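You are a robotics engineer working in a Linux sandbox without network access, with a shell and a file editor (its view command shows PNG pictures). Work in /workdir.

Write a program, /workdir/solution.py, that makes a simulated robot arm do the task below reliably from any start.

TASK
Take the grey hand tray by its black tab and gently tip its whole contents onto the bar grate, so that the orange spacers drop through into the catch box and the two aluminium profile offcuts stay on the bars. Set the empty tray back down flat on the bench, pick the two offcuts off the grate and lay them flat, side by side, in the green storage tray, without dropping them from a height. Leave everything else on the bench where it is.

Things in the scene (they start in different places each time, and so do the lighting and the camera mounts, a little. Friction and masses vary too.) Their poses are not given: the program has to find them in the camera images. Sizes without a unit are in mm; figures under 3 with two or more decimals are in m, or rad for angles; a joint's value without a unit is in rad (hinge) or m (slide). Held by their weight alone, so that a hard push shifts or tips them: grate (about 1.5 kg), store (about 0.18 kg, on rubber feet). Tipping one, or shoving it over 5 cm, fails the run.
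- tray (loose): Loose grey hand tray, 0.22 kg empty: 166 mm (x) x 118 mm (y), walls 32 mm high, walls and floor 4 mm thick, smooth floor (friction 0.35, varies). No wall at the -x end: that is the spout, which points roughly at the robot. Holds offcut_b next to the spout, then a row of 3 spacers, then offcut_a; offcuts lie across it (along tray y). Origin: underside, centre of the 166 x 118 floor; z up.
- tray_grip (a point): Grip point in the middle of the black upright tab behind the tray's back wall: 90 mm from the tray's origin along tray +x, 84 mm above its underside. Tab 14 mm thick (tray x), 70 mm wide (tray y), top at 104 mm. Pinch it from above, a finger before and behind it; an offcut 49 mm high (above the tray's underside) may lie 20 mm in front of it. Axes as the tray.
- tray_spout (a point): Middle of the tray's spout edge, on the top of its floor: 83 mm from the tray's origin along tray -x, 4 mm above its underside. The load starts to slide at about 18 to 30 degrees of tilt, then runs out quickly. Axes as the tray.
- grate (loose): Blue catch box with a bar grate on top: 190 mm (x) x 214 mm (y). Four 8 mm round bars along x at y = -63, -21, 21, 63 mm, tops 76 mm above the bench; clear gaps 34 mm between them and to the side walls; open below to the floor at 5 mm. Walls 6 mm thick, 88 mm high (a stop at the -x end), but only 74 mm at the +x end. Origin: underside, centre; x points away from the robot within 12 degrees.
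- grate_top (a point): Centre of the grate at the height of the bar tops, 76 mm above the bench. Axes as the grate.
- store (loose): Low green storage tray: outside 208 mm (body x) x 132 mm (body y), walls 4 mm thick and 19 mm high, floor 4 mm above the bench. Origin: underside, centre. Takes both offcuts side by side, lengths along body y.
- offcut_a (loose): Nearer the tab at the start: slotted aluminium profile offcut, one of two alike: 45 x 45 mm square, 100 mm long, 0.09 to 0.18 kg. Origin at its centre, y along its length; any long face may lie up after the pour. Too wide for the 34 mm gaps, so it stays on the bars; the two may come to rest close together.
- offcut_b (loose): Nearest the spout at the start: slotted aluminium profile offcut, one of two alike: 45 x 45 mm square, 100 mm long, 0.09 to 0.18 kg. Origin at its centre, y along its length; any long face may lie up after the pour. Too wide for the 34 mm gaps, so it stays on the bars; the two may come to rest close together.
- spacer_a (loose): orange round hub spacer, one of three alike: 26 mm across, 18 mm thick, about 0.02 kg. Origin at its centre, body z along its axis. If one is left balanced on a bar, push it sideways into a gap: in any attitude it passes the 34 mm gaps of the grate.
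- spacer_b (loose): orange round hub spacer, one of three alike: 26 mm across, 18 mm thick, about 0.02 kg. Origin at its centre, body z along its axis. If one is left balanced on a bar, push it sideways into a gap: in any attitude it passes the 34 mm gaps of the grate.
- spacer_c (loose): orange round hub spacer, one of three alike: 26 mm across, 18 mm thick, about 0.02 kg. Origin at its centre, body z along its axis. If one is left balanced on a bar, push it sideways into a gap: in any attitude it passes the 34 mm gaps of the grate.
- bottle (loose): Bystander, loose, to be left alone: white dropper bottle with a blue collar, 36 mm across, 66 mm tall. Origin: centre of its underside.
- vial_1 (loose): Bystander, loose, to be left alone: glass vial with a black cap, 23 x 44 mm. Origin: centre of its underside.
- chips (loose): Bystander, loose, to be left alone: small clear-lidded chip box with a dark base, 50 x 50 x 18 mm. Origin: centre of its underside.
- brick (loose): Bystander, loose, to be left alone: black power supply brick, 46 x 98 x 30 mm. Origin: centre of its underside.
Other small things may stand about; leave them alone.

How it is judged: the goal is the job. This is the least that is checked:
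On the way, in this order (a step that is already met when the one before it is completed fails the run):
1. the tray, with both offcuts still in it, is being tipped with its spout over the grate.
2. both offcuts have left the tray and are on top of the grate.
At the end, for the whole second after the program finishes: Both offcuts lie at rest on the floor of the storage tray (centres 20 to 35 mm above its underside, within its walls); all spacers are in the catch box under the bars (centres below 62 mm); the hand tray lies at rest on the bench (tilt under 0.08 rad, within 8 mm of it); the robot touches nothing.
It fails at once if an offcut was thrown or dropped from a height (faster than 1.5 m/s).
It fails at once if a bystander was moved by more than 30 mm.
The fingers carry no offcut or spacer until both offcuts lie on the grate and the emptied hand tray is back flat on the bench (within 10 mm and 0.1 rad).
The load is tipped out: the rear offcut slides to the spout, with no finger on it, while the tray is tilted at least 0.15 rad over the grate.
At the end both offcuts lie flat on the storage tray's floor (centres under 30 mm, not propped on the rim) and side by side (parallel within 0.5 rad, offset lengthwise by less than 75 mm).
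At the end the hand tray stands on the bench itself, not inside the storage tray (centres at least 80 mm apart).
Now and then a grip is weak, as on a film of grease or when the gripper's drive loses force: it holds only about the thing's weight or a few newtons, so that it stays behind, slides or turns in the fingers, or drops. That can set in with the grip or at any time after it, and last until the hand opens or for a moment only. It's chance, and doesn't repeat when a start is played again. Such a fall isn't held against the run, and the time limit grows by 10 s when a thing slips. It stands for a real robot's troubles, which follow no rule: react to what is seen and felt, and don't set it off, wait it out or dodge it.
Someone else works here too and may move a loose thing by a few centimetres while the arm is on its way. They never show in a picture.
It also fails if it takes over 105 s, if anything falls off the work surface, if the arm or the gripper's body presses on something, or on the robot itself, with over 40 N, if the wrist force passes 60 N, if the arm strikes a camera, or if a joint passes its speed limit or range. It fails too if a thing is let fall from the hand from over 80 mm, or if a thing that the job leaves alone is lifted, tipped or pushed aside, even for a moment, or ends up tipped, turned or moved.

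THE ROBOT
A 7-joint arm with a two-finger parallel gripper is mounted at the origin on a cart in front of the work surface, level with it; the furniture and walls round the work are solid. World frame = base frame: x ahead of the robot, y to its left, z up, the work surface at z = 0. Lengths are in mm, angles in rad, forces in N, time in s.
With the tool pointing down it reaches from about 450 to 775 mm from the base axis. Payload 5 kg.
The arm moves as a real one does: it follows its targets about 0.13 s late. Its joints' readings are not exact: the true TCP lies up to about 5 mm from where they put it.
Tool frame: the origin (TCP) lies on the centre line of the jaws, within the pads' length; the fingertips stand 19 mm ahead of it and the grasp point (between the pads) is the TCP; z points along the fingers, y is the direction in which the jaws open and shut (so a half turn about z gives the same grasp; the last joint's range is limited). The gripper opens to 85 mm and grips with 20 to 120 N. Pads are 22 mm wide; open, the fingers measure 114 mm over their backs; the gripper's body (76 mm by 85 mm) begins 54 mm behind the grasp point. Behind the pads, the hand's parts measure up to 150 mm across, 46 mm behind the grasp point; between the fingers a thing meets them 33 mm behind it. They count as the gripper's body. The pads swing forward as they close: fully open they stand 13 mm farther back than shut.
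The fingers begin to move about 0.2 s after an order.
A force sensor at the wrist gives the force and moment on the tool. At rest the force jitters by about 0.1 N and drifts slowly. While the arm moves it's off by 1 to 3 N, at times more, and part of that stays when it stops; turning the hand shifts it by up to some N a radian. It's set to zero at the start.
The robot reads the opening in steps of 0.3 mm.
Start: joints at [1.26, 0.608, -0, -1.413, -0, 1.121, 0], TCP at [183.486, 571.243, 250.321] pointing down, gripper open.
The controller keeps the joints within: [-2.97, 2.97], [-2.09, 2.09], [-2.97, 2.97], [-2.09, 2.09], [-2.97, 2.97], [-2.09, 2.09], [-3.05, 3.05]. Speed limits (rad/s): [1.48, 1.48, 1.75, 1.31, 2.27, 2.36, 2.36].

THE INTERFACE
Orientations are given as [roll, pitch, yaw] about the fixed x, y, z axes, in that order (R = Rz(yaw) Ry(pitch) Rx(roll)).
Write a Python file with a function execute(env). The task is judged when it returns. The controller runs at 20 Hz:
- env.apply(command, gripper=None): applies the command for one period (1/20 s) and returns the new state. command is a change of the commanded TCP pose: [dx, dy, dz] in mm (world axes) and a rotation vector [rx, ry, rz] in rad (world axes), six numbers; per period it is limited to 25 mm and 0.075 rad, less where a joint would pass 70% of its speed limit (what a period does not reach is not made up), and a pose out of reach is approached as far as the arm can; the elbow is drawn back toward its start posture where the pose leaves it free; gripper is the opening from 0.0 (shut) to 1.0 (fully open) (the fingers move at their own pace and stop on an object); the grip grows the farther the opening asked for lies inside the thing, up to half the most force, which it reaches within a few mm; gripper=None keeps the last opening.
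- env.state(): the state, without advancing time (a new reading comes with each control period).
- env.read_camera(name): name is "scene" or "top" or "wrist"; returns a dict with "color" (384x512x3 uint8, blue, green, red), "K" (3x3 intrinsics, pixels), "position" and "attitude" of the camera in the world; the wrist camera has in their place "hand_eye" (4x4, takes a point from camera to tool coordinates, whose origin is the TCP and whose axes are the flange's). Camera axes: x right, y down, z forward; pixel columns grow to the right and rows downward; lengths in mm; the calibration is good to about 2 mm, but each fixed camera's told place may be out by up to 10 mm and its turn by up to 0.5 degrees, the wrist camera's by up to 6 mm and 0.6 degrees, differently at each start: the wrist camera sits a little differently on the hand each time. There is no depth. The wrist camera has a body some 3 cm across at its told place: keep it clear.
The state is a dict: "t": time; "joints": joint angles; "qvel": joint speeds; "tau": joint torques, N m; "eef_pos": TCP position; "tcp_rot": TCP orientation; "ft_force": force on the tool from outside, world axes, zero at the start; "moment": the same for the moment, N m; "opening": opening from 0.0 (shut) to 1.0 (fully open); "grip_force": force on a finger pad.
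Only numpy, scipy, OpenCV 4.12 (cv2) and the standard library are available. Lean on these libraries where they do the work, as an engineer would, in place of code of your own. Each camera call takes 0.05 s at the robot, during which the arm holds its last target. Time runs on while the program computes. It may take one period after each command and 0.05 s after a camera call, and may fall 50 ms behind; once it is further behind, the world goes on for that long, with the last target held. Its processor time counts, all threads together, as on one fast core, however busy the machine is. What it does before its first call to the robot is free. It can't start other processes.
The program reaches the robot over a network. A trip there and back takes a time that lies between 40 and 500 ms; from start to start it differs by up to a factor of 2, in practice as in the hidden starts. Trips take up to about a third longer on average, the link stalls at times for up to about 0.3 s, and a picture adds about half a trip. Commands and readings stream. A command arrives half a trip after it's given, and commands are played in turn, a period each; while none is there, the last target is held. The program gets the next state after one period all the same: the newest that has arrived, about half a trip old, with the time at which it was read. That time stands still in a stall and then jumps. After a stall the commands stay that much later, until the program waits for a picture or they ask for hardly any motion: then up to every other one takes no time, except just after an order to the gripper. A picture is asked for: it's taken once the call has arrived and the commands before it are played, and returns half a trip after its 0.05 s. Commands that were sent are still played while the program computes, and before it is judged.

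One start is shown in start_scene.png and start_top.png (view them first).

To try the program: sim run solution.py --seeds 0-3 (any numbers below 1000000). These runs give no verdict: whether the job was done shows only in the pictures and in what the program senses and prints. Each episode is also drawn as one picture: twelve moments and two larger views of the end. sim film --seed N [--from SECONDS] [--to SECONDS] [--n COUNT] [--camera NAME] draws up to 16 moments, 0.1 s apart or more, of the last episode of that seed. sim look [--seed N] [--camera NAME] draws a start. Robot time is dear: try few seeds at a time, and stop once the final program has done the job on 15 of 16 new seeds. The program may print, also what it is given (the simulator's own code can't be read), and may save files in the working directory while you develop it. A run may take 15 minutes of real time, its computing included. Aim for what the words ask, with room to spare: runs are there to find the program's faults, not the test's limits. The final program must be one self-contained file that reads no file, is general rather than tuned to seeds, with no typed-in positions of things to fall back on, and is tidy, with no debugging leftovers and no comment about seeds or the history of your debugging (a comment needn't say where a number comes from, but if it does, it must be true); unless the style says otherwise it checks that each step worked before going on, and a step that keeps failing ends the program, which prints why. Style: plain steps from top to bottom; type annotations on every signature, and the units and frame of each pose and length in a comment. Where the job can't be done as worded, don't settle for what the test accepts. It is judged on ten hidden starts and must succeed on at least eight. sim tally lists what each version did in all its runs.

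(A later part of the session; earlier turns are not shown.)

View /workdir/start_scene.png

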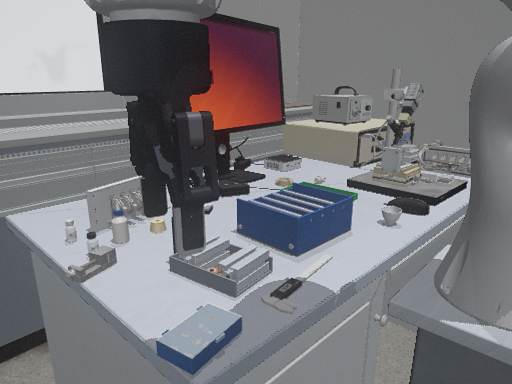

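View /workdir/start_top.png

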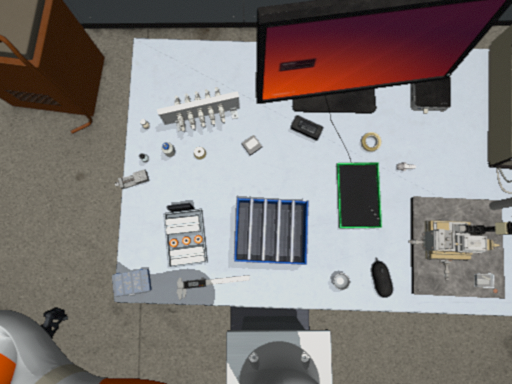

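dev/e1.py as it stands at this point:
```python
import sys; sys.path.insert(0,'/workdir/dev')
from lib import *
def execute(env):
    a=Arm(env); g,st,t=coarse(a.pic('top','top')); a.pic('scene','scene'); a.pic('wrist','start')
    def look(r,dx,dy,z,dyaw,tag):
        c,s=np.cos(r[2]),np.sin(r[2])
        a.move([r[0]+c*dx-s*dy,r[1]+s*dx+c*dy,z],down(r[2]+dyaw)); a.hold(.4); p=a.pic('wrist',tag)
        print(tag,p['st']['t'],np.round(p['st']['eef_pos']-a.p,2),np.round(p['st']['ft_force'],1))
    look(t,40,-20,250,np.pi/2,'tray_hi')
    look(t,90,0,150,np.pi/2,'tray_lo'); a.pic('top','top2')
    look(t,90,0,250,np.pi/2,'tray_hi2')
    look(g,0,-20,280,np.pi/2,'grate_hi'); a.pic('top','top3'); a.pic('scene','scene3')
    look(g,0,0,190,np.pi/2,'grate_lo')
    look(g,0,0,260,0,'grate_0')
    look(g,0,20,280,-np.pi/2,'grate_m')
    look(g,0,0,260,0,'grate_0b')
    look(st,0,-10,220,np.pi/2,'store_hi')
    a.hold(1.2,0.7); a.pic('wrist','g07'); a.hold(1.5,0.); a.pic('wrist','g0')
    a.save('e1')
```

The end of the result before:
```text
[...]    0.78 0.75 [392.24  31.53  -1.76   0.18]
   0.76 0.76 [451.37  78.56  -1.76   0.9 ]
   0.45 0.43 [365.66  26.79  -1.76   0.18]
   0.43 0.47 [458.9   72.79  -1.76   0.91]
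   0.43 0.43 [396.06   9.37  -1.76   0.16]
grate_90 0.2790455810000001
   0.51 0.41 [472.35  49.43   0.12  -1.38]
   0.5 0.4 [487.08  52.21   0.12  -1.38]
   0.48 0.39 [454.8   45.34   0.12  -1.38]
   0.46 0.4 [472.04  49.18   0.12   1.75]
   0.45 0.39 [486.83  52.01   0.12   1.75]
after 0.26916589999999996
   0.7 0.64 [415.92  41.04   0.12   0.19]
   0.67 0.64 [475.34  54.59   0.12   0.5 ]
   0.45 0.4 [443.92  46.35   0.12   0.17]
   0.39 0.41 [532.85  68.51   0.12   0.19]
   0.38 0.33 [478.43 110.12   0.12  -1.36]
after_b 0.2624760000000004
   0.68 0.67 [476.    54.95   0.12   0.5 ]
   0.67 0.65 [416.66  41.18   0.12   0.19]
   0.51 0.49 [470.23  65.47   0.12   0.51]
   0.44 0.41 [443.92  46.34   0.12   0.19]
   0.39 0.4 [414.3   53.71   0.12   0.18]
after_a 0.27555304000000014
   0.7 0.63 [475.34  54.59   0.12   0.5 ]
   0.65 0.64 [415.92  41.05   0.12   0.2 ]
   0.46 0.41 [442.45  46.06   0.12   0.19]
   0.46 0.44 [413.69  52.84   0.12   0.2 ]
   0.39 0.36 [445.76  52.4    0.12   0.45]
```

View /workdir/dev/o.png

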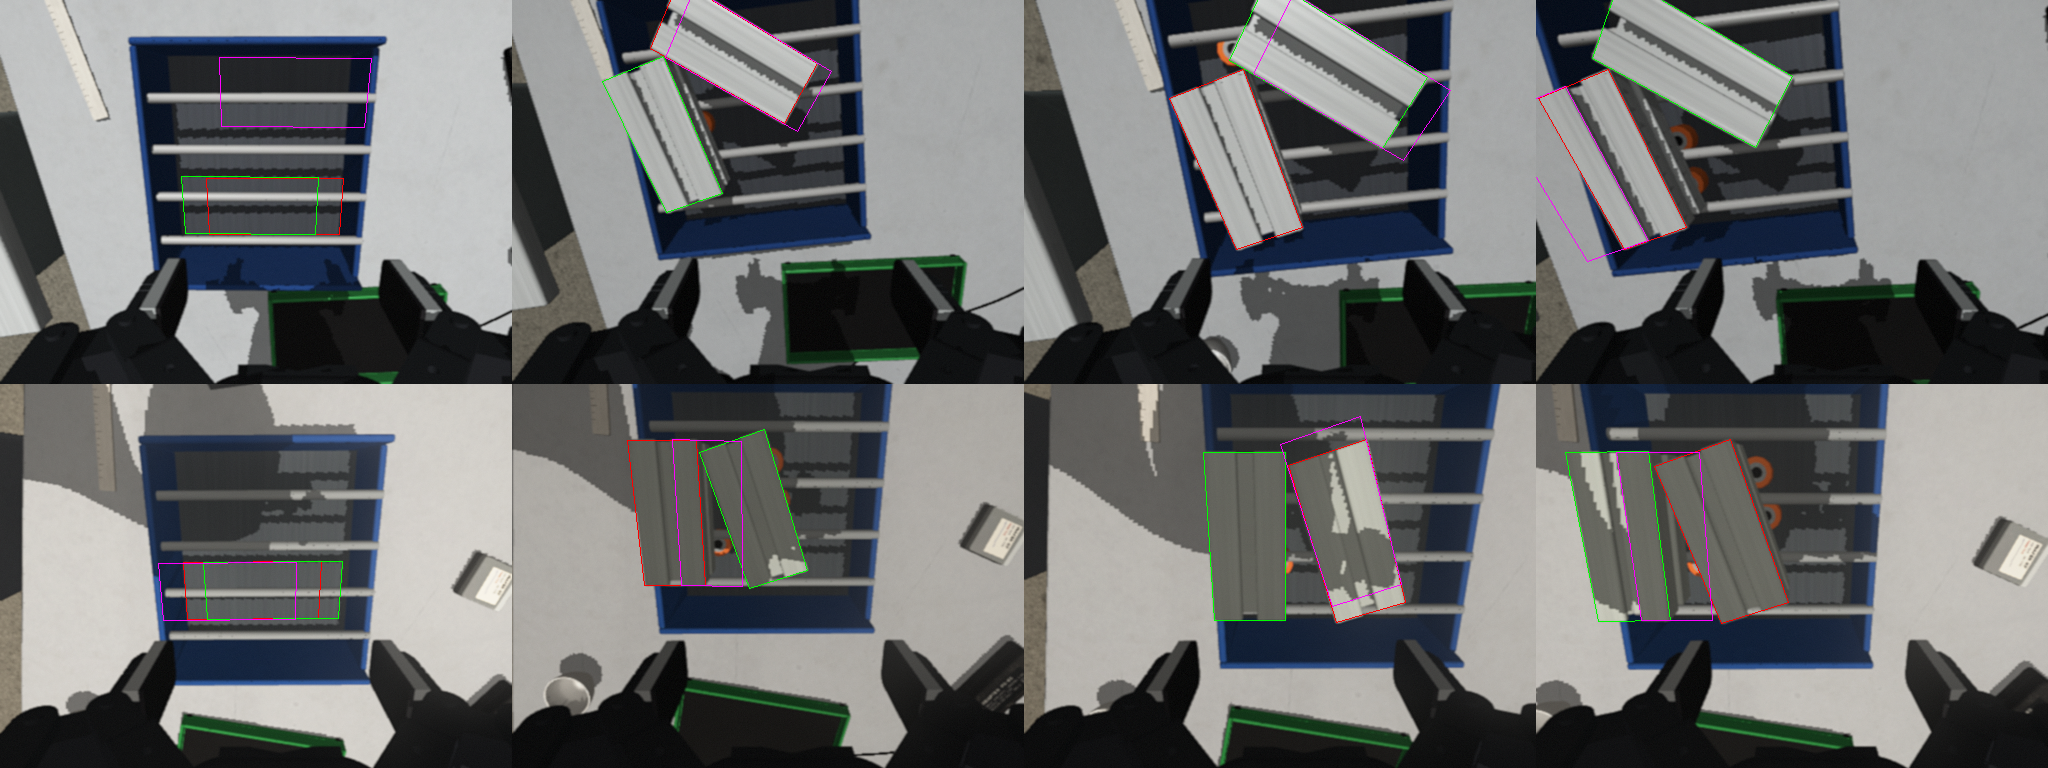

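```bash
cd /workdir; cat > solution.py <<'E'
"""Tip the hand tray's load onto the grate, then lay both offcuts in the store.

Units: lengths in mm, angles in rad, forces in N, moments in N m, times in s.
A Pose takes points from a thing's own frame into the world (robot base) frame,
unless a comment names another frame. The frames of the tray, the grate and the
store are those of the task; an offcut's has its origin in the middle of its top
face and y along its length. `execute`, at the end, lists the steps of the job.
"""
from dataclasses import dataclass, field, replace
from itertools import product
from typing import Any, Callable, Optional, Sequence

import cv2
import numpy as np
from scipy.ndimage import map_coordinates
from scipy.optimize import least_squares
from scipy.spatial.transform import RigidTransform as Pose
from scipy.spatial.transform import Rotation, Slerp

Array = np.ndarray
State = dict[str, Any]
Bands = Sequence[tuple[float, float, float]]  # (from mm, to mm, weight) along one axis


def pose(x: float = 0, y: float = 0, z: float = 0, yaw: float = 0, tilt: float = 0) -> Pose:
    """Offset (mm) and yaw (rad) in a parent frame; `tilt` (rad) raises the +x end."""
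    return Pose.from_components([x, y, z], Rotation.from_euler("yz", [-tilt, yaw]))


# The things, in mm, each in its own frame.
GRATE_SIZE = (190.0, 214.0, 88.0)
GRATE_LOW_WALL = 74.0
BAR_TOP = 76.0
BAR_YS = (-63.0, -21.0, 21.0, 63.0)
STORE_SIZE = (208.0, 132.0, 19.0)
STORE_WALL = 4.0
STORE_FLOOR = 4.0
TRAY_SIZE = (166.0, 118.0, 32.0)
TRAY_FLOOR = 4.0
TAB_THICKNESS = 14.0
TAB_TOP = pose(90, 0, 104)
TAB_GRIP = pose(90, 0, 84)
SPOUT = pose(-83, 0, 0)  # lower edge of the spout
OFFCUT_WIDTH = 45.0
OFFCUT_LENGTH = 100.0
SPACER_ROW = (26.0, 100.0)  # outline of the three spacers in the tray

# The robot.
PERIOD = 0.05  # s
FULL_OPENING = 85.0  # mm
PAD_WIDTH = 22.0  # mm, along tool x
FINGER_THICKNESS = 14.5  # mm, along tool y
TIP_AHEAD = 19.0  # mm from the TCP to the shut fingertips, along tool z
SHOULDER = np.array([0.0, 0.0, 360.0])  # mm, world
WRIST = np.array([0.0, 0.0, -280.0])  # mm, tool frame
UPPER_ARM, FOREARM = 420.0, 400.0  # mm
ELBOW_BEND = 2.05  # rad, the most that is asked of joint 4
ELBOW_SPEED = 0.8  # rad/s, below the speed at which the controller cuts commands short
# Tool pointing down, jaws along a thing's x axis, wrist camera on its +y side.
HAND = Pose.from_rotation(Rotation.from_euler("xyz", [np.pi, 0, np.pi / 2]))

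# How the job is done.
FAST, LADEN, GENTLE = 400.0, 220.0, 110.0  # mm/s, top speeds
CARRY_HEIGHT = 132.0  # mm above the bench: a carried thing clears offcuts on the grate
POUR_HEIGHT = BAR_TOP + 5.0  # mm, spout above the bench
FRONT_POUR, BACK_POUR, POUR_END = -36.0, 35.0, 85.0  # mm, spout along grate x
HOLDING_TILT = 0.2  # rad, too little for the load to slide
POURING_TILTS = (0.42, 0.48, 0.54, 0.6)  # rad, tried in turn
GRIP_DEPTH = 9.0  # mm from an offcut's top down to the TCP
STORE_PITCH = 76.0  # mm between the offcuts' centres along store x
SET_DOWN_GAP = 1.0  # mm left under a thing when the fingers open
EASED_SQUEEZE = 0.8  # mm inside a held thing: a grip that yields to a firm push
TAB_SCORE, OFFCUT_SCORE = 0.45, 0.54  # least template scores that count as a find
TRIES = 4


class Setback(Exception):
    """A step did not work; it may be tried again after a fresh look."""


class Slip(Setback):
    """The thing in the hand is no longer held."""


class Failure(Exception):
    """The job cannot be finished."""


# ------------------------------------------------------------------ geometry

def yaw_of(frame: Pose) -> float:
    """Direction (rad) of the frame's x axis in its parent's xy plane."""
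    matrix = frame.as_matrix()
    return float(np.arctan2(matrix[1, 0], matrix[0, 0]))


def at_height(frame: Pose, z: float) -> Pose:
    """The same pose with its origin at world height z (mm)."""
    return pose(z=z - frame.translation[2]) * frame


def corners(frame: Pose, size: Sequence[float]) -> Array:
    """Corners (mm, parent frame) of a rectangle of `size` (mm) about the frame's origin."""
    signs = np.array([[-1, -1, 0], [1, -1, 0], [1, 1, 0], [-1, 1, 0]])
    return frame.apply(signs * [size[0] / 2, size[1] / 2, 0])


def overlap(first: Array, second: Array) -> float:
    """Area (mm2) that two convex outlines (mm, same frame) share, seen from above."""
    return cv2.intersectConvexConvex(np.float32(first[:, :2]), np.float32(second[:, :2]))[0]


def outline(offcut: Pose) -> Array:
    """Corners (mm, parent frame) of an offcut's top face."""
    return corners(offcut, (OFFCUT_WIDTH, OFFCUT_LENGTH))


def lies_over(frame: Pose, box: Pose, size: Sequence[float]) -> bool:
    """Whether the frame's origin lies within the outline (`size`, mm) of the box."""
    return bool(np.all(np.abs((box.inv() * frame).translation[:2]) < np.divide(size[:2], 2)))


def elbow_bend(tool: Pose) -> Array:
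    """Bend (rad) of joint 4 that each tool pose needs."""
    span = np.linalg.norm(tool.apply(WRIST) - SHOULDER, axis=-1)  # mm, shoulder to wrist
    cosine = (span**2 - UPPER_ARM**2 - FOREARM**2) / (2 * UPPER_ARM * FOREARM)
    return np.arccos(np.clip(cosine, -1, 1))


# ------------------------------------------------------------------ pictures

@dataclass
class Picture:
    color: Array  # blue, green, red; balanced so that the bench is grey
    K: Array  # intrinsics, pixels
    camera: Pose

    def project(self, points: Array) -> Array:
        """Pixels of world points (mm)."""
        rays = self.camera.apply(points, inverse=True) @ self.K.T
        return rays[:, :2] / rays[:, 2:]

    def on_plane(self, pixels: Array, z: float) -> Array:
        """World points (mm) at height z (mm) that the pixels show."""
        rays = np.c_[pixels, np.ones(len(pixels))] @ np.linalg.inv(self.K).T
        rays, eye = self.camera.rotation.apply(rays), self.camera.translation
        return eye + rays * (z - eye[2]) / rays[:, 2:]

    def rectify(self, image: Array, plane: Pose, half: int, scale: float) -> Array:
        """The image as if seen square on to the plane, `half` pixels of `scale` mm each way."""
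        to_camera = (self.camera.inv() * plane).as_matrix()[:3, [0, 1, 3]]
        to_plane = np.array([[scale, 0, -half * scale], [0, scale, -half * scale], [0, 0, 1]])
        return cv2.warpPerspective(image, self.K @ to_camera @ to_plane, (2 * half + 1,) * 2,
                                   flags=cv2.INTER_LINEAR | cv2.WARP_INVERSE_MAP,
                                   borderMode=cv2.BORDER_REPLICATE)

    def blue(self) -> Array:
        return self.color[..., 0] - self.color[..., 2]

    def green(self) -> Array:
        return self.color[..., 1] - np.maximum(self.color[..., 0], self.color[..., 2])

    def log_grey(self) -> Array:
        return np.log(cv2.cvtColor(self.color, cv2.COLOR_BGR2GRAY) + 15)

    def hue_mask(self, low: float, high: float, saturation: float) -> Array:
        """Pixels of a strong colour with a hue between `low` and `high` degrees."""
        hsv = cv2.cvtColor(self.color, cv2.COLOR_BGR2HSV)
        return cv2.inRange(hsv, (low, saturation, 40), (high, 1, 1000))

    def orange(self) -> Array:
        return self.hue_mask(8, 36, 0.42)


def white_balanced(color: Array) -> Array:
    """The picture scaled so that its bright parts, mostly the bench, come out grey."""
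    samples = color[::8, ::8].reshape(-1, 3).astype(np.float32)
    darkest = samples.min(axis=1)
    white = np.median(samples[darkest >= np.percentile(darkest, 75)], axis=0)
    return color * (white.mean() / white)


# ------------------------------------------------------------------ the robot

class Robot:
    """Moves the arm, works the gripper and takes pictures."""

    def __init__(self, env: Any) -> None:
        self.env = env
        self.state: State = env.state()
        self.target = self.measured()  # commanded tool pose
        self.mount = Pose.identity()  # true wrist camera in the frame of the told one
        self.opening = FULL_OPENING  # mm, commanded
        self.held_width = 0.0  # mm, of the thing in the hand; 0 if there is none

    def measured(self) -> Pose:
        """Tool pose in the newest reading."""
        return Pose.from_components(self.state["eef_pos"],
                                    Rotation.from_euler("xyz", self.state["tcp_rot"]))

    def gap(self) -> float:
        """Opening (mm) in the newest reading."""
        return self.state["opening"] * FULL_OPENING

    def step(self, tool: Pose) -> None:
        """Command a tool pose for one period and watch the thing in the hand."""
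        shift = tool.translation - self.target.translation
        turn = (tool.rotation * self.target.rotation.inv()).as_rotvec()
        self.state = self.env.apply(np.r_[shift, turn], self.opening / FULL_OPENING)
        self.target = tool
        if self.gap() < self.held_width - 6:
            self.held_width = 0.0
            raise Slip("the thing slipped out of the fingers")

    def wait(self, seconds: float, until: Callable[[], bool] = lambda: False) -> bool:
        """Hold still for `seconds`; returns True early once `until` holds."""
        for _ in range(round(seconds / PERIOD)):
            self.step(self.target)
            if until():
                return True
        return False

    def move(self, goal: Pose, speed: float = FAST, turn_speed: float = 1.1,
             carried: Pose = Pose.identity(), until: Callable[[], bool] = lambda: False) -> bool:
        """Take the frame `carried` (a pose in the tool frame) straight to `goal`.

        Speeds are in mm/s and rad/s. Stops and returns True once `until` holds.
        """
        start = self.target * carried
        turn = Slerp([0, 1], Rotation.concatenate([start.rotation, goal.rotation]))

        def path(shares: Array) -> Pose:
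            places = start.translation + np.outer(shares, goal.translation - start.translation)
            return Pose.from_components(places, turn(shares)) * carried.inv()

        probe = path(np.linspace(0, 1, 11))
        travel = 10 * np.linalg.norm(np.diff(probe.translation, axis=0), axis=1).max()  # mm
        bend = 10 * np.abs(np.diff(elbow_bend(probe))).max()  # rad
        angle = (goal.rotation * start.rotation.inv()).magnitude()  # rad
        cruise = np.pi / 2 * max(travel / speed, angle / turn_speed, bend / ELBOW_SPEED)  # s
        ramp = np.pi * np.sqrt(travel / (6 * speed))  # s, holds acceleration to 3 * speed a second
        count = int(max(cruise, ramp) / PERIOD) + 1
        tools = path((1 - np.cos(np.linspace(0, np.pi, count + 1)[1:])) / 2)
        for index in range(count):
            self.step(tools[index])
            if until():
                return True
        return False

    def rise(self, z: float, speed: float = FAST) -> None:
        """Go straight up to world height z (mm) if the TCP is below it."""
        if self.target.translation[2] < z:
            self.move(at_height(self.target, z), speed)

    def look(self, name: str = "wrist") -> Picture:
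        """Take a picture with the arm at rest."""
        for _ in range(TRIES):
            if name == "wrist":
                self.wait(0.25)
            shot = self.env.read_camera(name)
            self.state = self.env.state()
            if np.abs(self.state["qvel"]).max() < 0.025:
                break
        else:
            raise Failure("the arm does not come to rest")
        if np.linalg.norm(self.measured().translation - self.target.translation) > 1.5:
            self.target = self.measured()  # the controller cut some command short
        if name == "wrist":
            camera = self.measured() * Pose.from_matrix(shot["hand_eye"]) * self.mount
        else:
            camera = Pose.from_components(shot["position"],
                                          Rotation.from_euler("xyz", shot["attitude"]))
        return Picture(white_balanced(shot["color"]), np.array(shot["K"]), camera)

    def set_opening(self, width: float) -> None:
        """Bring the fingers to `width` (mm), letting go of anything between them."""
        self.held_width, self.opening = 0.0, width
        if not self.wait(3.0, lambda: abs(self.gap() - width) < 2):
            raise Setback(f"the fingers stand at {self.gap():.0f} mm, not {width:.0f} mm")

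    def grasp(self, width: float) -> None:
        """Shut the fingers on a thing `width` (mm) thick and check the hold."""
        opening, self.opening = self.opening, 0.0
        self.wait(2.2, lambda: self.gap() < width - 6
                  or (self.gap() < width + 2 and self.state["grip_force"] > 40))
        gap, force = self.gap(), self.state["grip_force"]
        if abs(gap - width) > 3 or force < 40:
            self.set_opening(opening)
            raise Setback(f"poor hold: {force:.0f} N at {gap:.0f} mm")
        self.held_width = gap

    def set_down(self, goal: Pose, opening: float) -> None:
        """Lower the held thing to the tool pose `goal` and open to `opening` (mm).

        The grip is eased first, so that a thing that hangs low in the fingers
        slides back up in them rather than being pressed into its support.
        """
        self.move(pose(z=35) * goal, LADEN)
        self.opening = self.held_width - EASED_SQUEEZE
        self.wait(0.3)
        self.move(goal, 70, until=lambda: self.state["ft_force"][2] > 15)
        self.wait(0.1)
        self.set_opening(opening)


# ------------------------------------------------------------------ finding the grate and the store

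def find_blob(picture: Picture, mask: Array, size: Sequence[float], z: float, name: str) -> Pose:
    """Rough bench pose of the blob whose outline at height z (mm) has `size` (mm)."""
    mask = cv2.morphologyEx(mask, cv2.MORPH_CLOSE, np.ones((5, 5), np.uint8))
    misfit, best = 45.0, None  # mm
    for contour in cv2.findContours(mask, cv2.RETR_EXTERNAL, cv2.CHAIN_APPROX_SIMPLE)[0]:
        points = np.float32(picture.on_plane(contour[:, 0], z)[:, :2])
        (x, y), sides, degrees = cv2.minAreaRect(points)
        quarters = round(degrees / 90)
        error = np.abs(np.roll(sides, quarters) - size[:2]).sum()
        if error < misfit and x > 0 and np.hypot(x, y) < 775:
            misfit, best = error, pose(x, y, 0, np.radians(degrees - 90 * quarters))
    if best is None:
        raise Failure(f"the top camera does not show the {name}")
    return best


@dataclass
class Edges:
    """Points of a box's silhouette and where a picture shows them."""
    points: Array  # mm, box frame
    pixels: Array
    normals: Array  # unit vectors in the picture, across the edge

    def errors(self, picture: Picture, box: Pose) -> Array:
        """Distance (pixels) of each seen edge from that of a box at the given pose."""
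        return np.sum((picture.project(box.apply(self.points)) - self.pixels) * self.normals, axis=1)


def silhouette(eye: Array, size: Sequence[float]) -> tuple[Array, Array, Array]:
    """Points (mm) on a box's silhouette from `eye` (mm), tangents and outward directions.

    All are in the box's frame.
    """
    bounds = np.array([[-size[0] / 2, -size[1] / 2, 0], [size[0] / 2, size[1] / 2, size[2]]])
    rows = []
    for along, side_i, side_j in product(range(3), (0, 1), (0, 1)):
        i, j = (along + 1) % 3, (along + 2) % 3
        point, outward = np.zeros(3), np.zeros(3)
        point[[i, j]] = bounds[side_i, i], bounds[side_j, j]
        outward[[i, j]] = 2 * side_i - 1, 2 * side_j - 1
        facing = (eye - point) * outward > 0
        if facing[i] == facing[j]:
            continue
        if size == GRATE_SIZE and along == 1 and side_i and side_j:
            point[2] = GRATE_LOW_WALL
        for place in np.arange(bounds[0, along] + 3, bounds[1, along] - 2, 4):
            point[along] = place
            rows.append([point.copy(), np.eye(3)[along], outward])
    return tuple(np.swapaxes(rows, 0, 1))


def seek_edges(picture: Picture, tint: Array, box: Pose, size: Sequence[float], reach: int) -> Edges:
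    """Find where the box's tint ends, within `reach` pixels of its expected silhouette."""
    points, tangents, outward = silhouette(box.apply(picture.camera.translation, inverse=True), size)
    pixels = picture.project(box.apply(points))
    along = picture.project(box.apply(points + tangents)) - pixels
    away = picture.project(box.apply(points + outward)) - pixels
    normals = along[:, ::-1] * [1, -1] / np.linalg.norm(along, axis=1, keepdims=True)
    normals *= np.sign(np.sum(normals * away, axis=1, keepdims=True))
    offsets = np.arange(-reach, reach + 0.1, 0.25)  # pixels

    def profile(shift: float) -> Array:
        spots = pixels[:, None] + (offsets + shift)[:, None] * normals[:, None]
        return map_coordinates(tint, [spots[..., 1], spots[..., 0]], order=1, cval=np.nan)

    drop = np.nan_to_num(profile(-1) - profile(1)) * (profile(2.5) < 12)
    seen = drop.max(axis=1) > 8
    found = pixels + offsets[drop.argmax(axis=1), None] * normals
    return Edges(points[seen], found[seen], normals[seen])


def fit_box(picture: Picture, tint: Array, guess: Pose, size: Sequence[float],
            free_height: bool = False) -> tuple[Pose, Edges]:
    """Pose of the tinted box near `guess`, and the edge points that agree with it."""
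    box = guess
    for reach in (60, 30, 10, 4):
        edges = seek_edges(picture, tint, box, size, reach)
        if len(edges.points) < 25:
            raise Setback("too little of the grate or the store is in view")
        lift = float(free_height and reach <= 10)

        def moved(change: Array) -> Pose:
            return box * pose(change[0], change[1], lift * change[2], change[3] / 100)

        fit = least_squares(lambda change: np.r_[edges.errors(picture, moved(change)), change / 100],
                            np.zeros(4), loss="soft_l1", f_scale=reach / 10, ftol=1e-3)
        box = moved(fit.x)
    good = np.abs(edges.errors(picture, box)) < 1.5
    spread = np.linalg.eigvalsh(edges.normals[good].T @ edges.normals[good])
    if good.sum() < 25 or spread[0] < 4:
        raise Setback("the outline of the grate or the store does not fit the picture")
    return box, Edges(edges.points[good], edges.pixels[good], edges.normals[good])


# ------------------------------------------------------------------ finding the tray and the offcuts

def band_filter(image: Array, across: Bands, along: Bands, scale: float) -> Array:
    """Weighted means of a rectified image (`scale` mm a pixel) over bands in x and in y."""
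    kernels = []
    for bands in (across, along):
        half = int(np.abs(np.array(bands)[:, :2]).max() / scale) + 1
        places = np.arange(-half, half + 1)
        covers = [np.clip(np.minimum(places - low / scale, high / scale - places) + 0.5, 0, 1)
                  for low, high, _ in bands]
        kernels.append(sum(band[2] * cover / cover.sum() for band, cover in zip(bands, covers)))
    return cv2.sepFilter2D(image, -1, *kernels)


def mirrored(*bands: tuple[float, float, float]) -> Bands:
    """The bands and their mirror images, sharing the weight."""
    return [band for low, high, weight in bands
            for band in ((low, high, weight / 2), (-high, -low, weight / 2))]


def edge_strength(view: Array, scale: float) -> tuple[Array, Array]:
    """Strength (0 to 1) of straight edges across x and across y in a rectified log image."""
    across_x = np.abs(cv2.blur(cv2.Scharr(view, -1, 1, 0), (1, int(12 / scale) | 1))) / 16
    across_y = np.abs(cv2.blur(cv2.Scharr(view, -1, 0, 1), (int(7 / scale) | 1, 1))) / 16
    return across_x / (across_x + 0.08), across_y / (across_y + 0.08)


def offcut_score(view: Array, scale: float) -> Array:
    """Likeness to an offcut's top: two plain strips with sharp edges and a slot between."""
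    across_x, across_y = edge_strength(view, scale)
    length = [(-47, 47, 1)]
    sides = band_filter(across_x, mirrored((21.5, 23.5, 0.45), (4, 6, 0.25), (9, 19, -0.7)), length, scale)
    ends = band_filter(across_y, mirrored((7, 21, 1)), mirrored((49, 51, 0.5), (0, 46, -0.7)), scale)
    bright_slot = band_filter(view, mirrored((0, 4, 1), (9, 19, -1)), length, scale)  # as on a bar
    return sides + ends - np.clip(bright_slot - 0.1, 0, 0.3)


def tab_score(view: Array, scale: float) -> Array:
    """Likeness to the tab's top: black, with something lighter behind it and at both ends."""
    back = band_filter(view, [(-7, 7, -0.5), (3, 7, -0.25), (7, 11, 0.5)], [(-35, 35, 1)], scale)
    ends = band_filter(view, [(-7, 7, 1)], mirrored((35, 39, 0.5), (31, 35, -0.25)), scale)
    return back + ends


def rim_score(picture: Picture, tray: Pose) -> float:
    """How plainly (0 to 1) the picture shows both side walls of a tray at this pose."""
    view = picture.rectify(picture.log_grey(), tray * pose(z=TRAY_SIZE[2]), 90, 1.0)
    profile = edge_strength(view, 1.0)[1][:, 20:160].mean(axis=1)
    from_wall = np.abs(np.abs(np.arange(-90, 91)) - TRAY_SIZE[1] / 2)  # mm
    return float(min(side.max() for side in np.split(profile[from_wall <= 2], 2)))


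def search(picture: Picture, image: Array, score: Callable[[Array, float], Array], centre: Pose,
           reach: float, yaws: Array, scale: float) -> list[tuple[float, Pose]]:
    """Scored poses of a flat template, best first, in the xy plane of `centre`.

    They lie within `reach` (mm) and `yaws` (rad) of it, on a grid of `scale` mm.
    """
    inner, margin = int(reach / scale), int(62 / scale)
    hits = []
    for yaw in yaws:
        plane = centre * pose(yaw=yaw)
        scores = score(picture.rectify(image, plane, inner + margin, scale), scale)
        scores = scores[margin:-margin, margin:-margin].copy()
        for _ in range(3):
            _, value, _, spot = cv2.minMaxLoc(scores)
            cv2.circle(scores, spot, int(20 / scale), -1, cv2.FILLED)
            hits.append((value, plane, (np.array(spot) - inner) * scale))
    hits.sort(key=lambda hit: -hit[0])
    return [(value, plane * pose(*shift)) for value, plane, shift in hits[:24]]


def find_tray(picture: Picture, guess: Pose, reach: float, turn: float) -> Optional[Pose]:
    """Pose of a level tray whose tab is within `reach` (mm) and `turn` (rad) of the guess."""
    value = picture.color.max(axis=2)
    black = np.percentile(cv2.blur(picture.rectify(value, guess * TAB_TOP, 60, 1.0), (5, 5)), 2)
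    lightness = np.clip((value - black) / (0.35 * (np.percentile(value, 90) - black)), 0, 1)
    yaws = np.arange(-turn, turn + 0.01, 0.05)
    for _, rough in search(picture, lightness, tab_score, guess * TAB_TOP, reach, yaws, 1.5)[:8]:
        score, tab = search(picture, lightness, tab_score, rough, 3, np.linspace(-0.05, 0.05, 11), 0.75)[0]
        if score > TAB_SCORE and rim_score(picture, tab * TAB_TOP.inv()) > 0.3:
            return tab * TAB_TOP.inv()
    return None


def refine_offcut(picture: Picture, guess: Pose) -> tuple[float, Pose]:
    """Score and exact pose of an offcut within a few mm of the guess."""
    yaws = np.linspace(-0.04, 0.04, 9)
    return search(picture, picture.log_grey(), offcut_score, guess, 4, yaws, 0.75)[0]


def find_offcuts(picture: Picture, centre: Pose, reach: float, tops: Sequence[float],
                 turn: float = np.pi / 2) -> list[Pose]:
    """Offcuts within `reach` (mm) and `turn` (rad) of `centre`, tops at `tops` (mm) above it."""
    yaws = np.arange(-turn, turn, 0.055)
    image = picture.log_grey()
    hits = [hit for top in tops
            for hit in search(picture, image, offcut_score, centre * pose(z=top), reach, yaws, 1.5)]
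    found: list[Pose] = []
    for rough_score, rough in sorted(hits, key=lambda hit: -hit[0]):
        taken = any(overlap(outline(rough), outline(other)) > 500 for other in found)
        if rough_score > OFFCUT_SCORE - 0.05 and not taken:
            score, offcut = refine_offcut(picture, rough)
            if max(score, rough_score) > OFFCUT_SCORE:
                found.append(offcut)
    return found


def spacers_in_tray(picture: Picture, tray: Pose, from_x: float) -> bool:
    """Whether any spacer shows in the tray behind `from_x` (mm, tray frame)."""
    view = picture.rectify(picture.orange(), tray * pose(z=20), 80, 1.0)
    return np.count_nonzero(view[30:131, int(80 + from_x):]) > 100


# ------------------------------------------------------------------ step 1: find the things

@dataclass
class Bench:
    """World poses of the things, as last seen."""
    tray: Pose
    grate: Pose
    store: Pose
    stored: list[Pose] = field(default_factory=list)  # offcuts that lie as they should


def survey_from_above(robot: Robot) -> Bench:
    """Rough poses of the tray, the grate and the store from the top camera."""
    picture = robot.look("top")
    return Bench(
        tray=find_blob(picture, picture.orange(), SPACER_ROW, 22, "hand tray's spacers"),
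        grate=find_blob(picture, picture.hue_mask(200, 240, 0.45), GRATE_SIZE, GRATE_SIZE[2], "grate"),
        store=find_blob(picture, picture.hue_mask(100, 170, 0.4), STORE_SIZE, STORE_SIZE[2], "store"))


def calibrate_wrist_camera(robot: Robot, bench: Bench) -> None:
    """Solve for the camera's mount and the grate's pose from three turns of the hand."""
    views = []
    for yaw, height in ((-1.2, 270), (-0.6, 260), (0.0, 250)):  # rad and mm, grate frame
        robot.move(bench.grate * pose(z=height, yaw=yaw) * pose(9, -5) * HAND)
        picture = robot.look()
        grate, edges = fit_box(picture, picture.blue(), bench.grate, GRATE_SIZE, free_height=True)
        views.append((picture, edges))

    def unpack(values: Array) -> tuple[Pose, Pose]:
        """Grate pose and mount correction from values in mm and hundredths of a rad."""
        return (grate * pose(*values[:3], values[3] / 100),
                Pose.from_components(values[4:7], Rotation.from_rotvec(values[7:] / 100)))

    def errors(values: Array) -> Array:
        box, mount = unpack(values)
        seen = [edges.errors(replace(picture, camera=picture.camera * mount), box)
                for picture, edges in views]
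        return np.concatenate(seen + [values[4:7] / 4, values[7:] / 0.6])

    fit = least_squares(errors, np.zeros(10), ftol=1e-4)
    bench.grate, mount = unpack(fit.x)
    if np.sqrt(np.mean(fit.fun**2)) > 0.7 or np.linalg.norm(mount.translation) > 12:
        raise Setback("the three views of the grate disagree")
    robot.mount = mount
    bench.tray = at_height(bench.tray, bench.grate.translation[2])
    bench.store = at_height(bench.store, bench.grate.translation[2])


# ------------------------------------------------------------------ step 2: empty the tray

def inspect_tray(robot: Robot, bench: Bench) -> tuple[int, bool]:
    """Locate the tray; returns how many offcuts it holds and whether it holds spacers."""
    robot.rise(bench.tray.translation[2] + 150)
    robot.move(bench.tray * pose(35, -45, 190) * HAND)
    picture = robot.look()
    tray = find_tray(picture, bench.tray, 60, 0.5)
    if tray is None:
        tray = seek_fallen_tray(robot, bench)
        robot.move(tray * pose(35, -45, 190) * HAND)
        picture = robot.look()
    bench.tray = tray
    offcuts = find_offcuts(picture, tray, 75, [TRAY_FLOOR + OFFCUT_WIDTH], turn=0.25)
    count = sum(lies_over(offcut, tray, (TRAY_SIZE[0], 30)) for offcut in offcuts)
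    return count, spacers_in_tray(picture, tray, -80)


def seek_fallen_tray(robot: Robot, bench: Bench) -> Pose:
    """Search widely for the tray, on the bench and on the grate."""
    guess = at_height(bench.tray, bench.grate.translation[2])
    robot.move(guess * pose(20, -40, 300) * HAND)
    picture = robot.look()
    for level in (0, BAR_TOP, GRATE_SIZE[2]):  # mm above the bench
        tray = find_tray(picture, guess * pose(z=level), 110, 1.0)
        if tray is not None:
            return tray
    raise Setback("the tray is not to be seen standing level")


def pick_up_tray(robot: Robot, bench: Bench) -> None:
    """Take a last look from just above the tab, grip it and lift the tray."""
    robot.opening = 70.0
    robot.move(bench.tray * TAB_GRIP * pose(z=48) * HAND)
    if find_tray(robot.look(), bench.tray, 4, 0.05) is None:
        raise Setback("the tray has been moved")
    grip = bench.tray * TAB_GRIP * HAND
    robot.move(grip, LADEN)
    robot.wait(0.1)
    unladen = robot.state["ft_force"][2]
    robot.grasp(TAB_THICKNESS)
    robot.move(pose(z=10) * grip, GENTLE)
    if not tray_hangs_level(robot, unladen):
        robot.move(grip, GENTLE)
        robot.set_opening(70.0)
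        raise Setback("the tray did not come up with the hand")
    robot.rise(bench.grate.translation[2] + CARRY_HEIGHT + TAB_GRIP.translation[2], LADEN)


def tray_hangs_level(robot: Robot, unladen: float) -> bool:
    """Whether the hand bears the tray in a firm grip; `unladen` is the idle upward force (N)."""
    robot.look()
    return (abs(robot.gap() - robot.held_width) < 1 and robot.state["grip_force"] > 40
            and unladen - robot.state["ft_force"][2] > 1.0)


def tip(robot: Robot, bench: Bench, x: float, z: float, tilt: float, speed: float = GENTLE,
        turn_speed: float = 0.3, until: Callable[[], bool] = lambda: False) -> bool:
    """Take the spout to x, z (mm, grate frame) with the tray tilted by `tilt` (rad).

    Where the elbow could not bend that far, the spout stays farther from the robot.
    """
    spout_in_hand = (TAB_GRIP * HAND).inv() * SPOUT
    while elbow_bend(bench.grate * pose(x, 0, z, tilt=tilt) * spout_in_hand.inv()) > ELBOW_BEND:
        x += 2
    return robot.move(bench.grate * pose(x, 0, z, tilt=tilt), speed, turn_speed, spout_in_hand, until)


def lower_spout(robot: Robot, bench: Bench, x: float) -> float:
    """Bring the spout close over the bars at x (mm, grate frame); returns its height (mm).

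    The height is nominal: it is greater if the tray turns out to hang low in the fingers.
    """
    tip(robot, bench, FRONT_POUR, CARRY_HEIGHT, 0.1, LADEN)
    picture = robot.look()
    bench.grate, _ = fit_box(picture, picture.blue(), bench.grate, GRATE_SIZE)
    tip(robot, bench, x, POUR_HEIGHT + 30, HOLDING_TILT)
    robot.look()
    free = robot.state["moment"]

    def touching() -> bool:
        return np.linalg.norm(robot.state["moment"] - free) > 0.3

    if not tip(robot, bench, x, POUR_HEIGHT, HOLDING_TILT, 45, until=touching) and not robot.wait(0.3, touching):
        return POUR_HEIGHT
    spout = bench.grate.inv() * robot.measured() * (TAB_GRIP * HAND).inv() * SPOUT
    height = spout.translation[2] + 6
    tip(robot, bench, x, height, HOLDING_TILT)
    return height


def pour(robot: Robot, bench: Bench, offcuts: int) -> None:
    """Tip the load out in two goes, so that a finger fits between the offcuts afterwards."""
    height = lower_spout(robot, bench, FRONT_POUR if offcuts == 2 else BACK_POUR)
    tilt = POURING_TILTS[0]
    if offcuts == 2:
        # The front offcut slides to the stop and holds back the rest of the load.
        # The spout draws back as it dips, so as not to wedge the load against the stop.
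        for tilt in POURING_TILTS:
            tip(robot, bench, FRONT_POUR + 25 * (tilt - HOLDING_TILT), height, tilt, turn_speed=0.18)
            robot.wait(0.3)
            if not spacers_in_tray(robot.look(), robot.target * (TAB_GRIP * HAND).inv(), -40):
                break
        else:
            raise Failure("the load does not slide")
        tip(robot, bench, FRONT_POUR + 25 * (tilt - HOLDING_TILT), height, HOLDING_TILT, turn_speed=0.4)
        tip(robot, bench, BACK_POUR, height, HOLDING_TILT)
    # The spacers drop through and the rear offcut is laid on the bars as the tray draws back.
    tip(robot, bench, BACK_POUR, height, tilt + 0.03, turn_speed=0.22)
    robot.wait(0.3)
    tip(robot, bench, POUR_END, height, POURING_TILTS[-1], 60)
    robot.wait(0.2)
    tip(robot, bench, POUR_END + 5, CARRY_HEIGHT + 5, POURING_TILTS[-1] - 0.1, LADEN, 0.5)


def put_tray_down(robot: Robot, bench: Bench, home: Pose) -> None:
    """Stand the tray at `home`, or beside it if the grate has come too close."""
    aside = bench.grate.rotation.apply([0, 3.0, 0]) * np.sign((bench.grate.inv() * home).translation[1])
    while overlap(corners(home * pose(7), np.add(TRAY_SIZE, (26, 12, 0))), corners(bench.grate, GRATE_SIZE)) > 0:
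        home = pose(*aside) * home
    spout_in_hand = (TAB_GRIP * HAND).inv() * SPOUT
    robot.move(home * SPOUT * pose(z=CARRY_HEIGHT), 300, 0.6, spout_in_hand)
    robot.set_down(home * TAB_GRIP * pose(z=SET_DOWN_GAP) * HAND, 50.0)
    bench.tray = home


def empty_tray(robot: Robot, bench: Bench) -> None:
    """Pour the tray out over the grate and see it standing empty on the bench."""
    home = None
    for _ in range(TRIES + 2):
        try:
            offcuts, spacers = inspect_tray(robot, bench)
            on_bench = bench.tray.translation[2] < bench.grate.translation[2] + 10
            if home is None:
                offcuts = 2
            elif on_bench and not offcuts and not spacers:
                return
            if on_bench:
                home = bench.tray
            pick_up_tray(robot, bench)
            if offcuts or spacers:
                pour(robot, bench, offcuts)
            put_tray_down(robot, bench, home)
        except Setback as setback:
            print(f"Emptying the tray: {setback}.")
            if robot.held_width:
                robot.rise(bench.grate.translation[2] + CARRY_HEIGHT + 130, GENTLE)
                put_tray_down(robot, bench, home)
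            elif isinstance(setback, Slip):
                fallen = robot.measured() * (TAB_GRIP * HAND).inv()
                bench.tray = pose(*fallen.translation[:2], bench.grate.translation[2], yaw_of(fallen))
                robot.rise(300)
            robot.opening = FULL_OPENING
    raise Failure("the tray could not be emptied and stood on the bench")


# ------------------------------------------------------------------ step 3: store the offcuts

def offcuts_on_grate(robot: Robot, bench: Bench) -> list[Pose]:
    """Look down on the grate; returns the offcuts on it."""
    robot.opening = FULL_OPENING
    robot.move(bench.grate * pose(0, -20, 250) * HAND)
    picture = robot.look()
    bench.grate, _ = fit_box(picture, picture.blue(), bench.grate, GRATE_SIZE)
    return find_offcuts(picture, bench.grate, 100, [BAR_TOP + OFFCUT_WIDTH])


def lies_well(offcut: Pose, store: Pose) -> bool:
    """Whether the offcut lies inside the store's walls with its length along store y."""
    relative = store.inv() * offcut
    inside = np.abs(outline(relative)[:, :2]) < np.divide(STORE_SIZE[:2], 2) - STORE_WALL + 1.5
    return bool(inside.all() and abs(np.sin(yaw_of(relative))) < 0.2)


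def inspect_store(robot: Robot, bench: Bench) -> list[Pose]:
    """Look into the store and note what lies well in it; returns offcuts that do not."""
    robot.opening = FULL_OPENING
    robot.move(bench.store * pose(0, -20, 185) * HAND)
    picture = robot.look()
    bench.store, _ = fit_box(picture, picture.green(), bench.store, STORE_SIZE)
    offcuts = find_offcuts(picture, bench.store, 100, [STORE_FLOOR + OFFCUT_WIDTH])
    bench.stored = [offcut for offcut in offcuts if lies_well(offcut, bench.store)]
    return [offcut for offcut in offcuts if not lies_well(offcut, bench.store)]


def offcuts_astray(robot: Robot, bench: Bench) -> list[Pose]:
    """Search the store and the bench between it and the grate for a fallen offcut."""
    astray = inspect_store(robot, bench)
    if astray or len(bench.stored) == 2:
        return astray
    between = bench.store * pose(y=STORE_SIZE[1] / 2)
    robot.move(between * pose(0, -40, 260) * HAND)
    offcuts = find_offcuts(robot.look(), between, 160, OFFCUT_WIDTH + np.array([0, 7, 14]))
    return [offcut for offcut in offcuts if not lies_over(offcut, bench.grate, GRATE_SIZE)
            and not any(overlap(outline(offcut), outline(other)) > 500 for other in bench.stored)]


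def within_wrist_range(offcut: Pose) -> Pose:
    """The offcut's pose, turned end for end if that suits the last joint's range better."""
    bearing = np.arctan2(offcut.translation[1], offcut.translation[0])  # rad, world
    return offcut if np.cos(yaw_of(offcut) - bearing + 0.3) > 0 else offcut * pose(yaw=np.pi)


def finger_room(offcut: Pose, along: float, others: Sequence[Pose], grate: Pose) -> float:
    """Play (mm) that each finger can have when gripping `along` (mm) the offcut's y axis."""
    below_rim = offcut.translation[2] < grate.translation[2] + GRATE_SIZE[2]
    for play in (12.0, 8.0, 5.0, 3.0):
        span = OFFCUT_WIDTH + 2 * (play + FINGER_THICKNESS + 2)  # mm, over the fingers' backs
        fingers = corners(offcut * pose(y=along), (span, PAD_WIDTH + 6))
        knuckles = corners(offcut * pose(y=along), (span + 40, 2 * PAD_WIDTH))
        if below_rim and overlap(knuckles, corners(grate, GRATE_SIZE)) > 0:
            continue
        if not any(overlap(fingers, outline(other)) > 0 for other in others):
            return play
    return 0.0


def push(robot: Robot, start: Pose, distance: float) -> None:
    """Lower the shut fingertips to `start` and sweep them `distance` (mm) along its y axis."""
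    tips = start * pose(z=TIP_AHEAD)
    robot.opening = 0.0
    robot.move(tips * pose(z=60) * HAND)
    robot.set_opening(0.0)

    def blocked() -> bool:
        return np.linalg.norm(robot.state["ft_force"]) > 10

    if not robot.move(tips * HAND, 60, until=blocked):
        robot.move(tips * pose(y=distance) * HAND, 45, until=blocked)
        robot.wait(0.15)
    robot.move(pose(z=70) * robot.target)


def stagger(robot: Robot, bench: Bench, offcuts: Sequence[Pose]) -> None:
    """Push one of two offcuts that lie too close lengthwise, to free its end for the fingers."""
    offcut = max(offcuts, key=lambda each: (bench.grate.inv() * each).translation[0])
    neighbour = min(offcuts, key=lambda each: (bench.grate.inv() * each).translation[0])
    lead = (neighbour.inv() * offcut).translation[1]  # mm, along the offcuts
    direction = np.sign(lead if abs(lead) > 10 else (offcut.inv() * bench.grate).translation[1]) or 1.0
    start = offcut * pose(0, -direction * (OFFCUT_LENGTH / 2 + PAD_WIDTH / 2 + 6), -24)
    push(robot, start, direction * (6 + max(36 - direction * lead, 12)))


def pick_up_offcut(robot: Robot, bench: Bench, offcuts: Sequence[Pose]) -> Pose:
    """Lift the offcut that is easiest to grip; returns the tool's pose in its frame."""
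    offcuts = [within_wrist_range(offcut) for offcut in offcuts]
    choices = []
    for offcut, along in product(offcuts, (0, 12, -12, 24, -24, 36, -36)):
        others = [other for other in [*offcuts, *bench.stored] if other is not offcut]
        play = finger_room(offcut, along, others, bench.grate)
        if play:
            choices.append((play - abs(along) / 5, offcut, along, play))
    if not choices:
        if len(offcuts) == 2:
            stagger(robot, bench, offcuts)
        raise Setback("there was no room for the fingers")
    _, offcut, along, play = max(choices, key=lambda choice: choice[0])
    grip = pose(0, along, -GRIP_DEPTH) * HAND  # offcut frame
    robot.opening = OFFCUT_WIDTH + 2 * play
    if not lies_over(offcut, bench.grate, GRATE_SIZE):
        robot.move(at_height(offcut * grip, robot.target.translation[2]))
    robot.move(offcut * pose(z=38) * grip)
    score, seen = refine_offcut(robot.look(), offcut)
    if score < OFFCUT_SCORE - 0.1:
        raise Setback("the offcut has been moved")
    robot.set_opening(robot.opening)
    robot.move(seen * grip, GENTLE)
    robot.wait(0.1)
    robot.grasp(OFFCUT_WIDTH)
    robot.rise(bench.grate.translation[2] + CARRY_HEIGHT + OFFCUT_WIDTH - GRIP_DEPTH, LADEN)
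    return grip


def free_slot(bench: Bench) -> Pose:
    """World pose for the next offcut, beside any that lies in the store."""
    x = STORE_PITCH / 2  # mm, store frame
    if bench.stored:
        taken = (bench.store.inv() * bench.stored[0]).translation[0]
        x = np.clip(taken - np.copysign(STORE_PITCH, taken), -72, 72)
    return bench.store * pose(x, 0, STORE_FLOOR + OFFCUT_WIDTH)


def lay_in_store(robot: Robot, bench: Bench, grip: Pose) -> None:
    """Carry the held offcut to the store, look once more and lay it on the floor."""
    height = robot.target.translation[2]  # mm, world
    robot.move(at_height(free_slot(bench) * pose(y=-20) * HAND, height), 300)
    picture = robot.look()
    bench.store, _ = fit_box(picture, picture.green(), bench.store, STORE_SIZE, free_height=True)
    if bench.stored:
        bench.stored = find_offcuts(picture, bench.store, 80, [STORE_FLOOR + OFFCUT_WIDTH], 0.5) or bench.stored
    robot.move(at_height(free_slot(bench) * grip, height - 30), LADEN)
    robot.set_down(free_slot(bench) * pose(z=SET_DOWN_GAP) * grip, OFFCUT_WIDTH + 14)


def store_offcuts(robot: Robot, bench: Bench) -> None:
    """Move offcuts until both are seen lying side by side in the store."""
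    astray: list[Pose] = []
    fell = False
    for _ in range(2 * TRIES):
        try:
            robot.rise(bench.grate.translation[2] + 175)
            if fell:
                astray = offcuts_astray(robot, bench)
            if len(bench.stored) == 2:
                return
            offcuts, astray, fell = astray or offcuts_on_grate(robot, bench), [], False
            if not offcuts:
                fell = True
                raise Setback("no offcut is to be seen on the grate")
            lay_in_store(robot, bench, pick_up_offcut(robot, bench, offcuts))
            robot.rise(bench.store.translation[2] + 100)
            count = len(bench.stored)
            astray = inspect_store(robot, bench)
            fell = len(bench.stored) + len(astray) <= count
        except Setback as setback:
            print(f"Storing the offcuts: {setback}.")
            if robot.held_width:
                raise Failure("the store is not to be seen") from setback
            if isinstance(setback, Slip):
                fell = not lies_over(robot.measured(), bench.grate, (GRATE_SIZE[0], 120))
    if len(bench.stored) < 2:
        raise Failure("the offcuts could not both be laid in the store")


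# ------------------------------------------------------------------ step 4: clear the bars

def clear_bars(robot: Robot, bench: Bench) -> None:
    """Push any spacer that is balanced on a bar into a gap."""
    for _ in range(TRIES + 1):
        robot.opening = FULL_OPENING
        robot.move(bench.grate * pose(0, -10, 240) * HAND)
        picture = robot.look()
        bench.grate, _ = fit_box(picture, picture.blue(), bench.grate, GRATE_SIZE)
        # A bar hides a spacer below it, so orange on its centre line lies on top.
        view = picture.rectify(picture.orange(), bench.grate * pose(z=BAR_TOP - 4), 110, 1.0)
        on_bars = [(y, np.flatnonzero(view[int(110 + y), 21:206] > 127) - 89) for y in BAR_YS]
        y, xs = max(on_bars, key=lambda bar: len(bar[1]))  # mm, grate frame
        if len(xs) < 5:
            return
        x = xs[xs < xs[0] + 32].mean()
        robot.opening = 0.0
        push(robot, bench.grate * pose(x, y - np.sign(y) * 33, BAR_TOP + 8), np.sign(y) * 29)
    raise Failure("a spacer stays on the bars")


# ------------------------------------------------------------------ the job

def with_retries(step: Callable[[Robot, Bench], None], robot: Robot, bench: Bench) -> None:
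    """Run a step again after a setback, a few times at most."""
    for _ in range(TRIES):
        try:
            return step(robot, bench)
        except Setback as setback:
            print(f"{step.__name__}: {setback}.")
    raise Failure(f"{step.__name__} keeps failing")


def execute(env: Any) -> None:
    cv2.setNumThreads(1)
    robot = Robot(env)
    try:
        bench = survey_from_above(robot)
        with_retries(calibrate_wrist_camera, robot, bench)
        empty_tray(robot, bench)
        store_offcuts(robot, bench)
        with_retries(clear_bars, robot, bench)
        print("Done: both offcuts lie in the store and the bars are clear.")
    except (Setback, Failure) as reason:
        print(f"Stopped: {reason}.")
E
cat > dev/rec.py <<'E'
"""Development wrapper: runs solution.py, records pictures/states and traces the steps."""
import sys, os, pickle, functools, numpy as np
sys.path.insert(0,'/workdir')
import solution as S
from scipy.spatial.transform import RigidTransform as Pose
class Rec:
    def __init__(s,env): s.env=env; s.pics=[]; s.log=[]; s.tag=''; s.robot=None; s.trace=[]
    def state(s): return s.env.state()
    def apply(s,c,gripper=None):
        st=s.env.apply(c,gripper); s.log.append(dict(st,g=gripper,tag=s.tag)); return st
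    def read_camera(s,n):
        c=s.env.read_camera(n); s.pics.append(dict(c,name=n,tag='%d_'%len(s.pics)+s.tag,st=s.env.state(),mount=s.robot.mount.as_matrix(),cmd=s.robot.target.translation,bench=s.bench and {k:(v.as_matrix() if isinstance(v,Pose) else [o.as_matrix() for o in v]) for k,v in vars(s.bench).items()})); return c
    bench=None
def fmt(r):
    if isinstance(r,Pose): return '(%.1f %.1f %.1f %.2f)'%(*r.translation,S.yaw_of(r))
    if isinstance(r,(list,tuple)): return '['+' '.join(fmt(x) for x in r)+']'
    if isinstance(r,(float,np.floating)): return '%.2f'%r
    if isinstance(r,S.Edges): return 'n=%d'%len(r.points)
    if isinstance(r,S.Bench): return fmt([r.tray,r.grate,r.store])
    return str(r)
def run(env,names=None):
    rec=Rec(env)
    def wrap(n,tag):
        f=getattr(S,n)
        @functools.wraps(f)
        def g(*a,**k):
            old=rec.tag
            if tag: rec.tag=n
            try:
                r=f(*a,**k); rec.trace.append('%6.1f %s -> %s'%(env.state()['t'],n,fmt(r)))
                if isinstance(r,S.Bench): rec.bench=r
                return r
            except Exception as e:
                rec.trace.append('%6.1f %s !! %r'%(env.state()['t'],n,e)); raise
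            finally: rec.tag=old
        setattr(S,n,g)
    for n in 'survey_from_above calibrate_wrist_camera inspect_tray seek_fallen_tray pick_up_tray lower_spout pour put_tray_down offcuts_on_grate inspect_store offcuts_astray push pick_up_offcut lay_in_store clear_bars'.split():
        if hasattr(S,n): wrap(n,True)
    for n in 'fit_box find_tray rim_score refine_offcut spacers_in_tray'.split():
        if hasattr(S,n): wrap(n,False)
    init=S.Robot.__init__
    def i2(self,e): rec.robot=self; init(self,e)
    S.Robot.__init__=i2
    try: S.execute(rec)
    finally:
        key=int(abs(rec.pics[0]['position'][0])*1000)
        pickle.dump(dict(pics=rec.pics,log=rec.log,trace=rec.trace),open(f'/workdir/data/r_{key}.pkl','wb'))
        print('saved',key,'pictures',len(rec.pics),'mount',rec.robot.mount.translation.round(1))
def execute(env): run(env)
E
cat > dev/off.py <<'E'
import sys,pickle,time,glob; sys.path[:0]=['/workdir','/workdir/dev']
import numpy as np, cv2, solution as S
from solution import *
from rec import fmt
cv2.setNumThreads(1); np.set_printoptions(suppress=True,linewidth=200,precision=2)
def pic(p,mount=None):
    if 'hand_eye' in p:
        m=mount if mount is not None else Pose.from_matrix(p.get('mount',np.eye(4)))
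        cam=Pose.from_components(p['st']['eef_pos'],Rotation.from_euler('xyz',p['st']['tcp_rot']))*Pose.from_matrix(p['hand_eye'])*m
    else: cam=Pose.from_components(p['position'],Rotation.from_euler('xyz',p['attitude']))
    return Picture(white_balanced(p['color']),np.array(p['K']),cam)
def load(f): return pickle.load(open(f,'rb'))
E
cat > dev/t.py <<'E'
from off import *
class R:
    def look(s,n=None): return s.p.pop(0)
    def move(s,*a): pass
base=load(glob.glob('data/cap_0*')[0])['top']
for f in sorted(glob.glob('pics/look*'))+['start_top.png']:
    r=R(); r.p=[pic(dict(base,color=cv2.imread(f)))]; print(f,fmt(survey_from_above(r)))
for f in glob.glob('data/e1*')+glob.glob('data/e2*'):
    d={p['tag']:p for p in load(f)['pics']}; r=R()
    r.p=[pic(d[t]) for t in (['top','grate_0','grate_m','grate_hi'] if 'e1' in f else ['top','grate_0','grate_90','grate_90'])]
    b=survey_from_above(r); t0=time.process_time(); calibrate_wrist_camera(r,b); print(f,fmt(b),r.mount.translation,time.process_time()-t0)
    for t in d:
        p=pic(d[t],r.mount); t0=time.process_time()
        if t.startswith('tray') or t=='pre':
            tr=find_tray(p,b.tray,60,.5); print(' ',t,fmt(tr),tr and rim_score(p,tr),tr and fmt([refine_offcut(p,o) for o in find_offcuts(p,tr,75,[49],.25)]),tr and spacers_in_tray(p,tr,-80),time.process_time()-t0)
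        if t.startswith('after') or t=='grate_90': print(' ',t,fmt([refine_offcut(p,o) for o in find_offcuts(p,b.grate,100,[121])]),time.process_time()-t0)
        if t=='store_hi': print(' ',t,fmt(fit_box(p,p.green(),b.store,STORE_SIZE,True)),time.process_time()-t0)
        if t in('over','w1'):
            for dx,dy in((0,0),(30,0),(-30,0),(0,30),(0,-30),(25,25),(-25,-25)):
                try: print('   ',t,dx,dy,fmt(fit_box(p,p.blue(),b.grate*pose(dx,dy),GRATE_SIZE)))
                except Setback as e: print('   ',t,dx,dy,e)
E
python3 dev/t.py
```

```text
pics/look_1.png [(444.7 316.0 0.0 0.28) (476.0 36.4 0.0 -0.15) (518.8 -238.2 0.0 -0.06)]
pics/look_2.png [(403.8 330.9 0.0 0.11) (487.7 45.4 0.0 -0.08) (485.2 -238.7 0.0 -0.10)]
pics/look_3.png [(476.3 284.3 0.0 0.47) (483.3 29.5 0.0 -0.08) (572.0 -222.0 0.0 -0.07)]
pics/look_4.png [(475.6 328.2 0.0 0.11) (490.8 69.4 0.0 -0.11) (523.1 -194.2 0.0 0.08)]
Traceback (most recent call last):
  File "/workdir/dev/t.py", line 7, in <module>
    r=R(); r.p=[pic(dict(base,color=cv2.imread(f)))]; print(f,fmt(survey_from_above(r)))
                                                                  ~~~~~~~~~~~~~~~~~^^^
  File "/workdir/solution.py", line 531, in survey_from_above
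    tray=find_blob(picture, picture.orange(), SPACER_ROW, 22, "hand tray's spacers"),
         ~~~~~~~~~^^^^^^^^^^^^^^^^^^^^^^^^^^^^^^^^^^^^^^^^^^^^^^^^^^^^^^^^^^^^^^^^^^
  File "/workdir/solution.py", line 320, in find_blob
    raise Failure(f"the top camera does not show the {name}")
solution.Failure: the top camera does not show the hand tray's spacers
```

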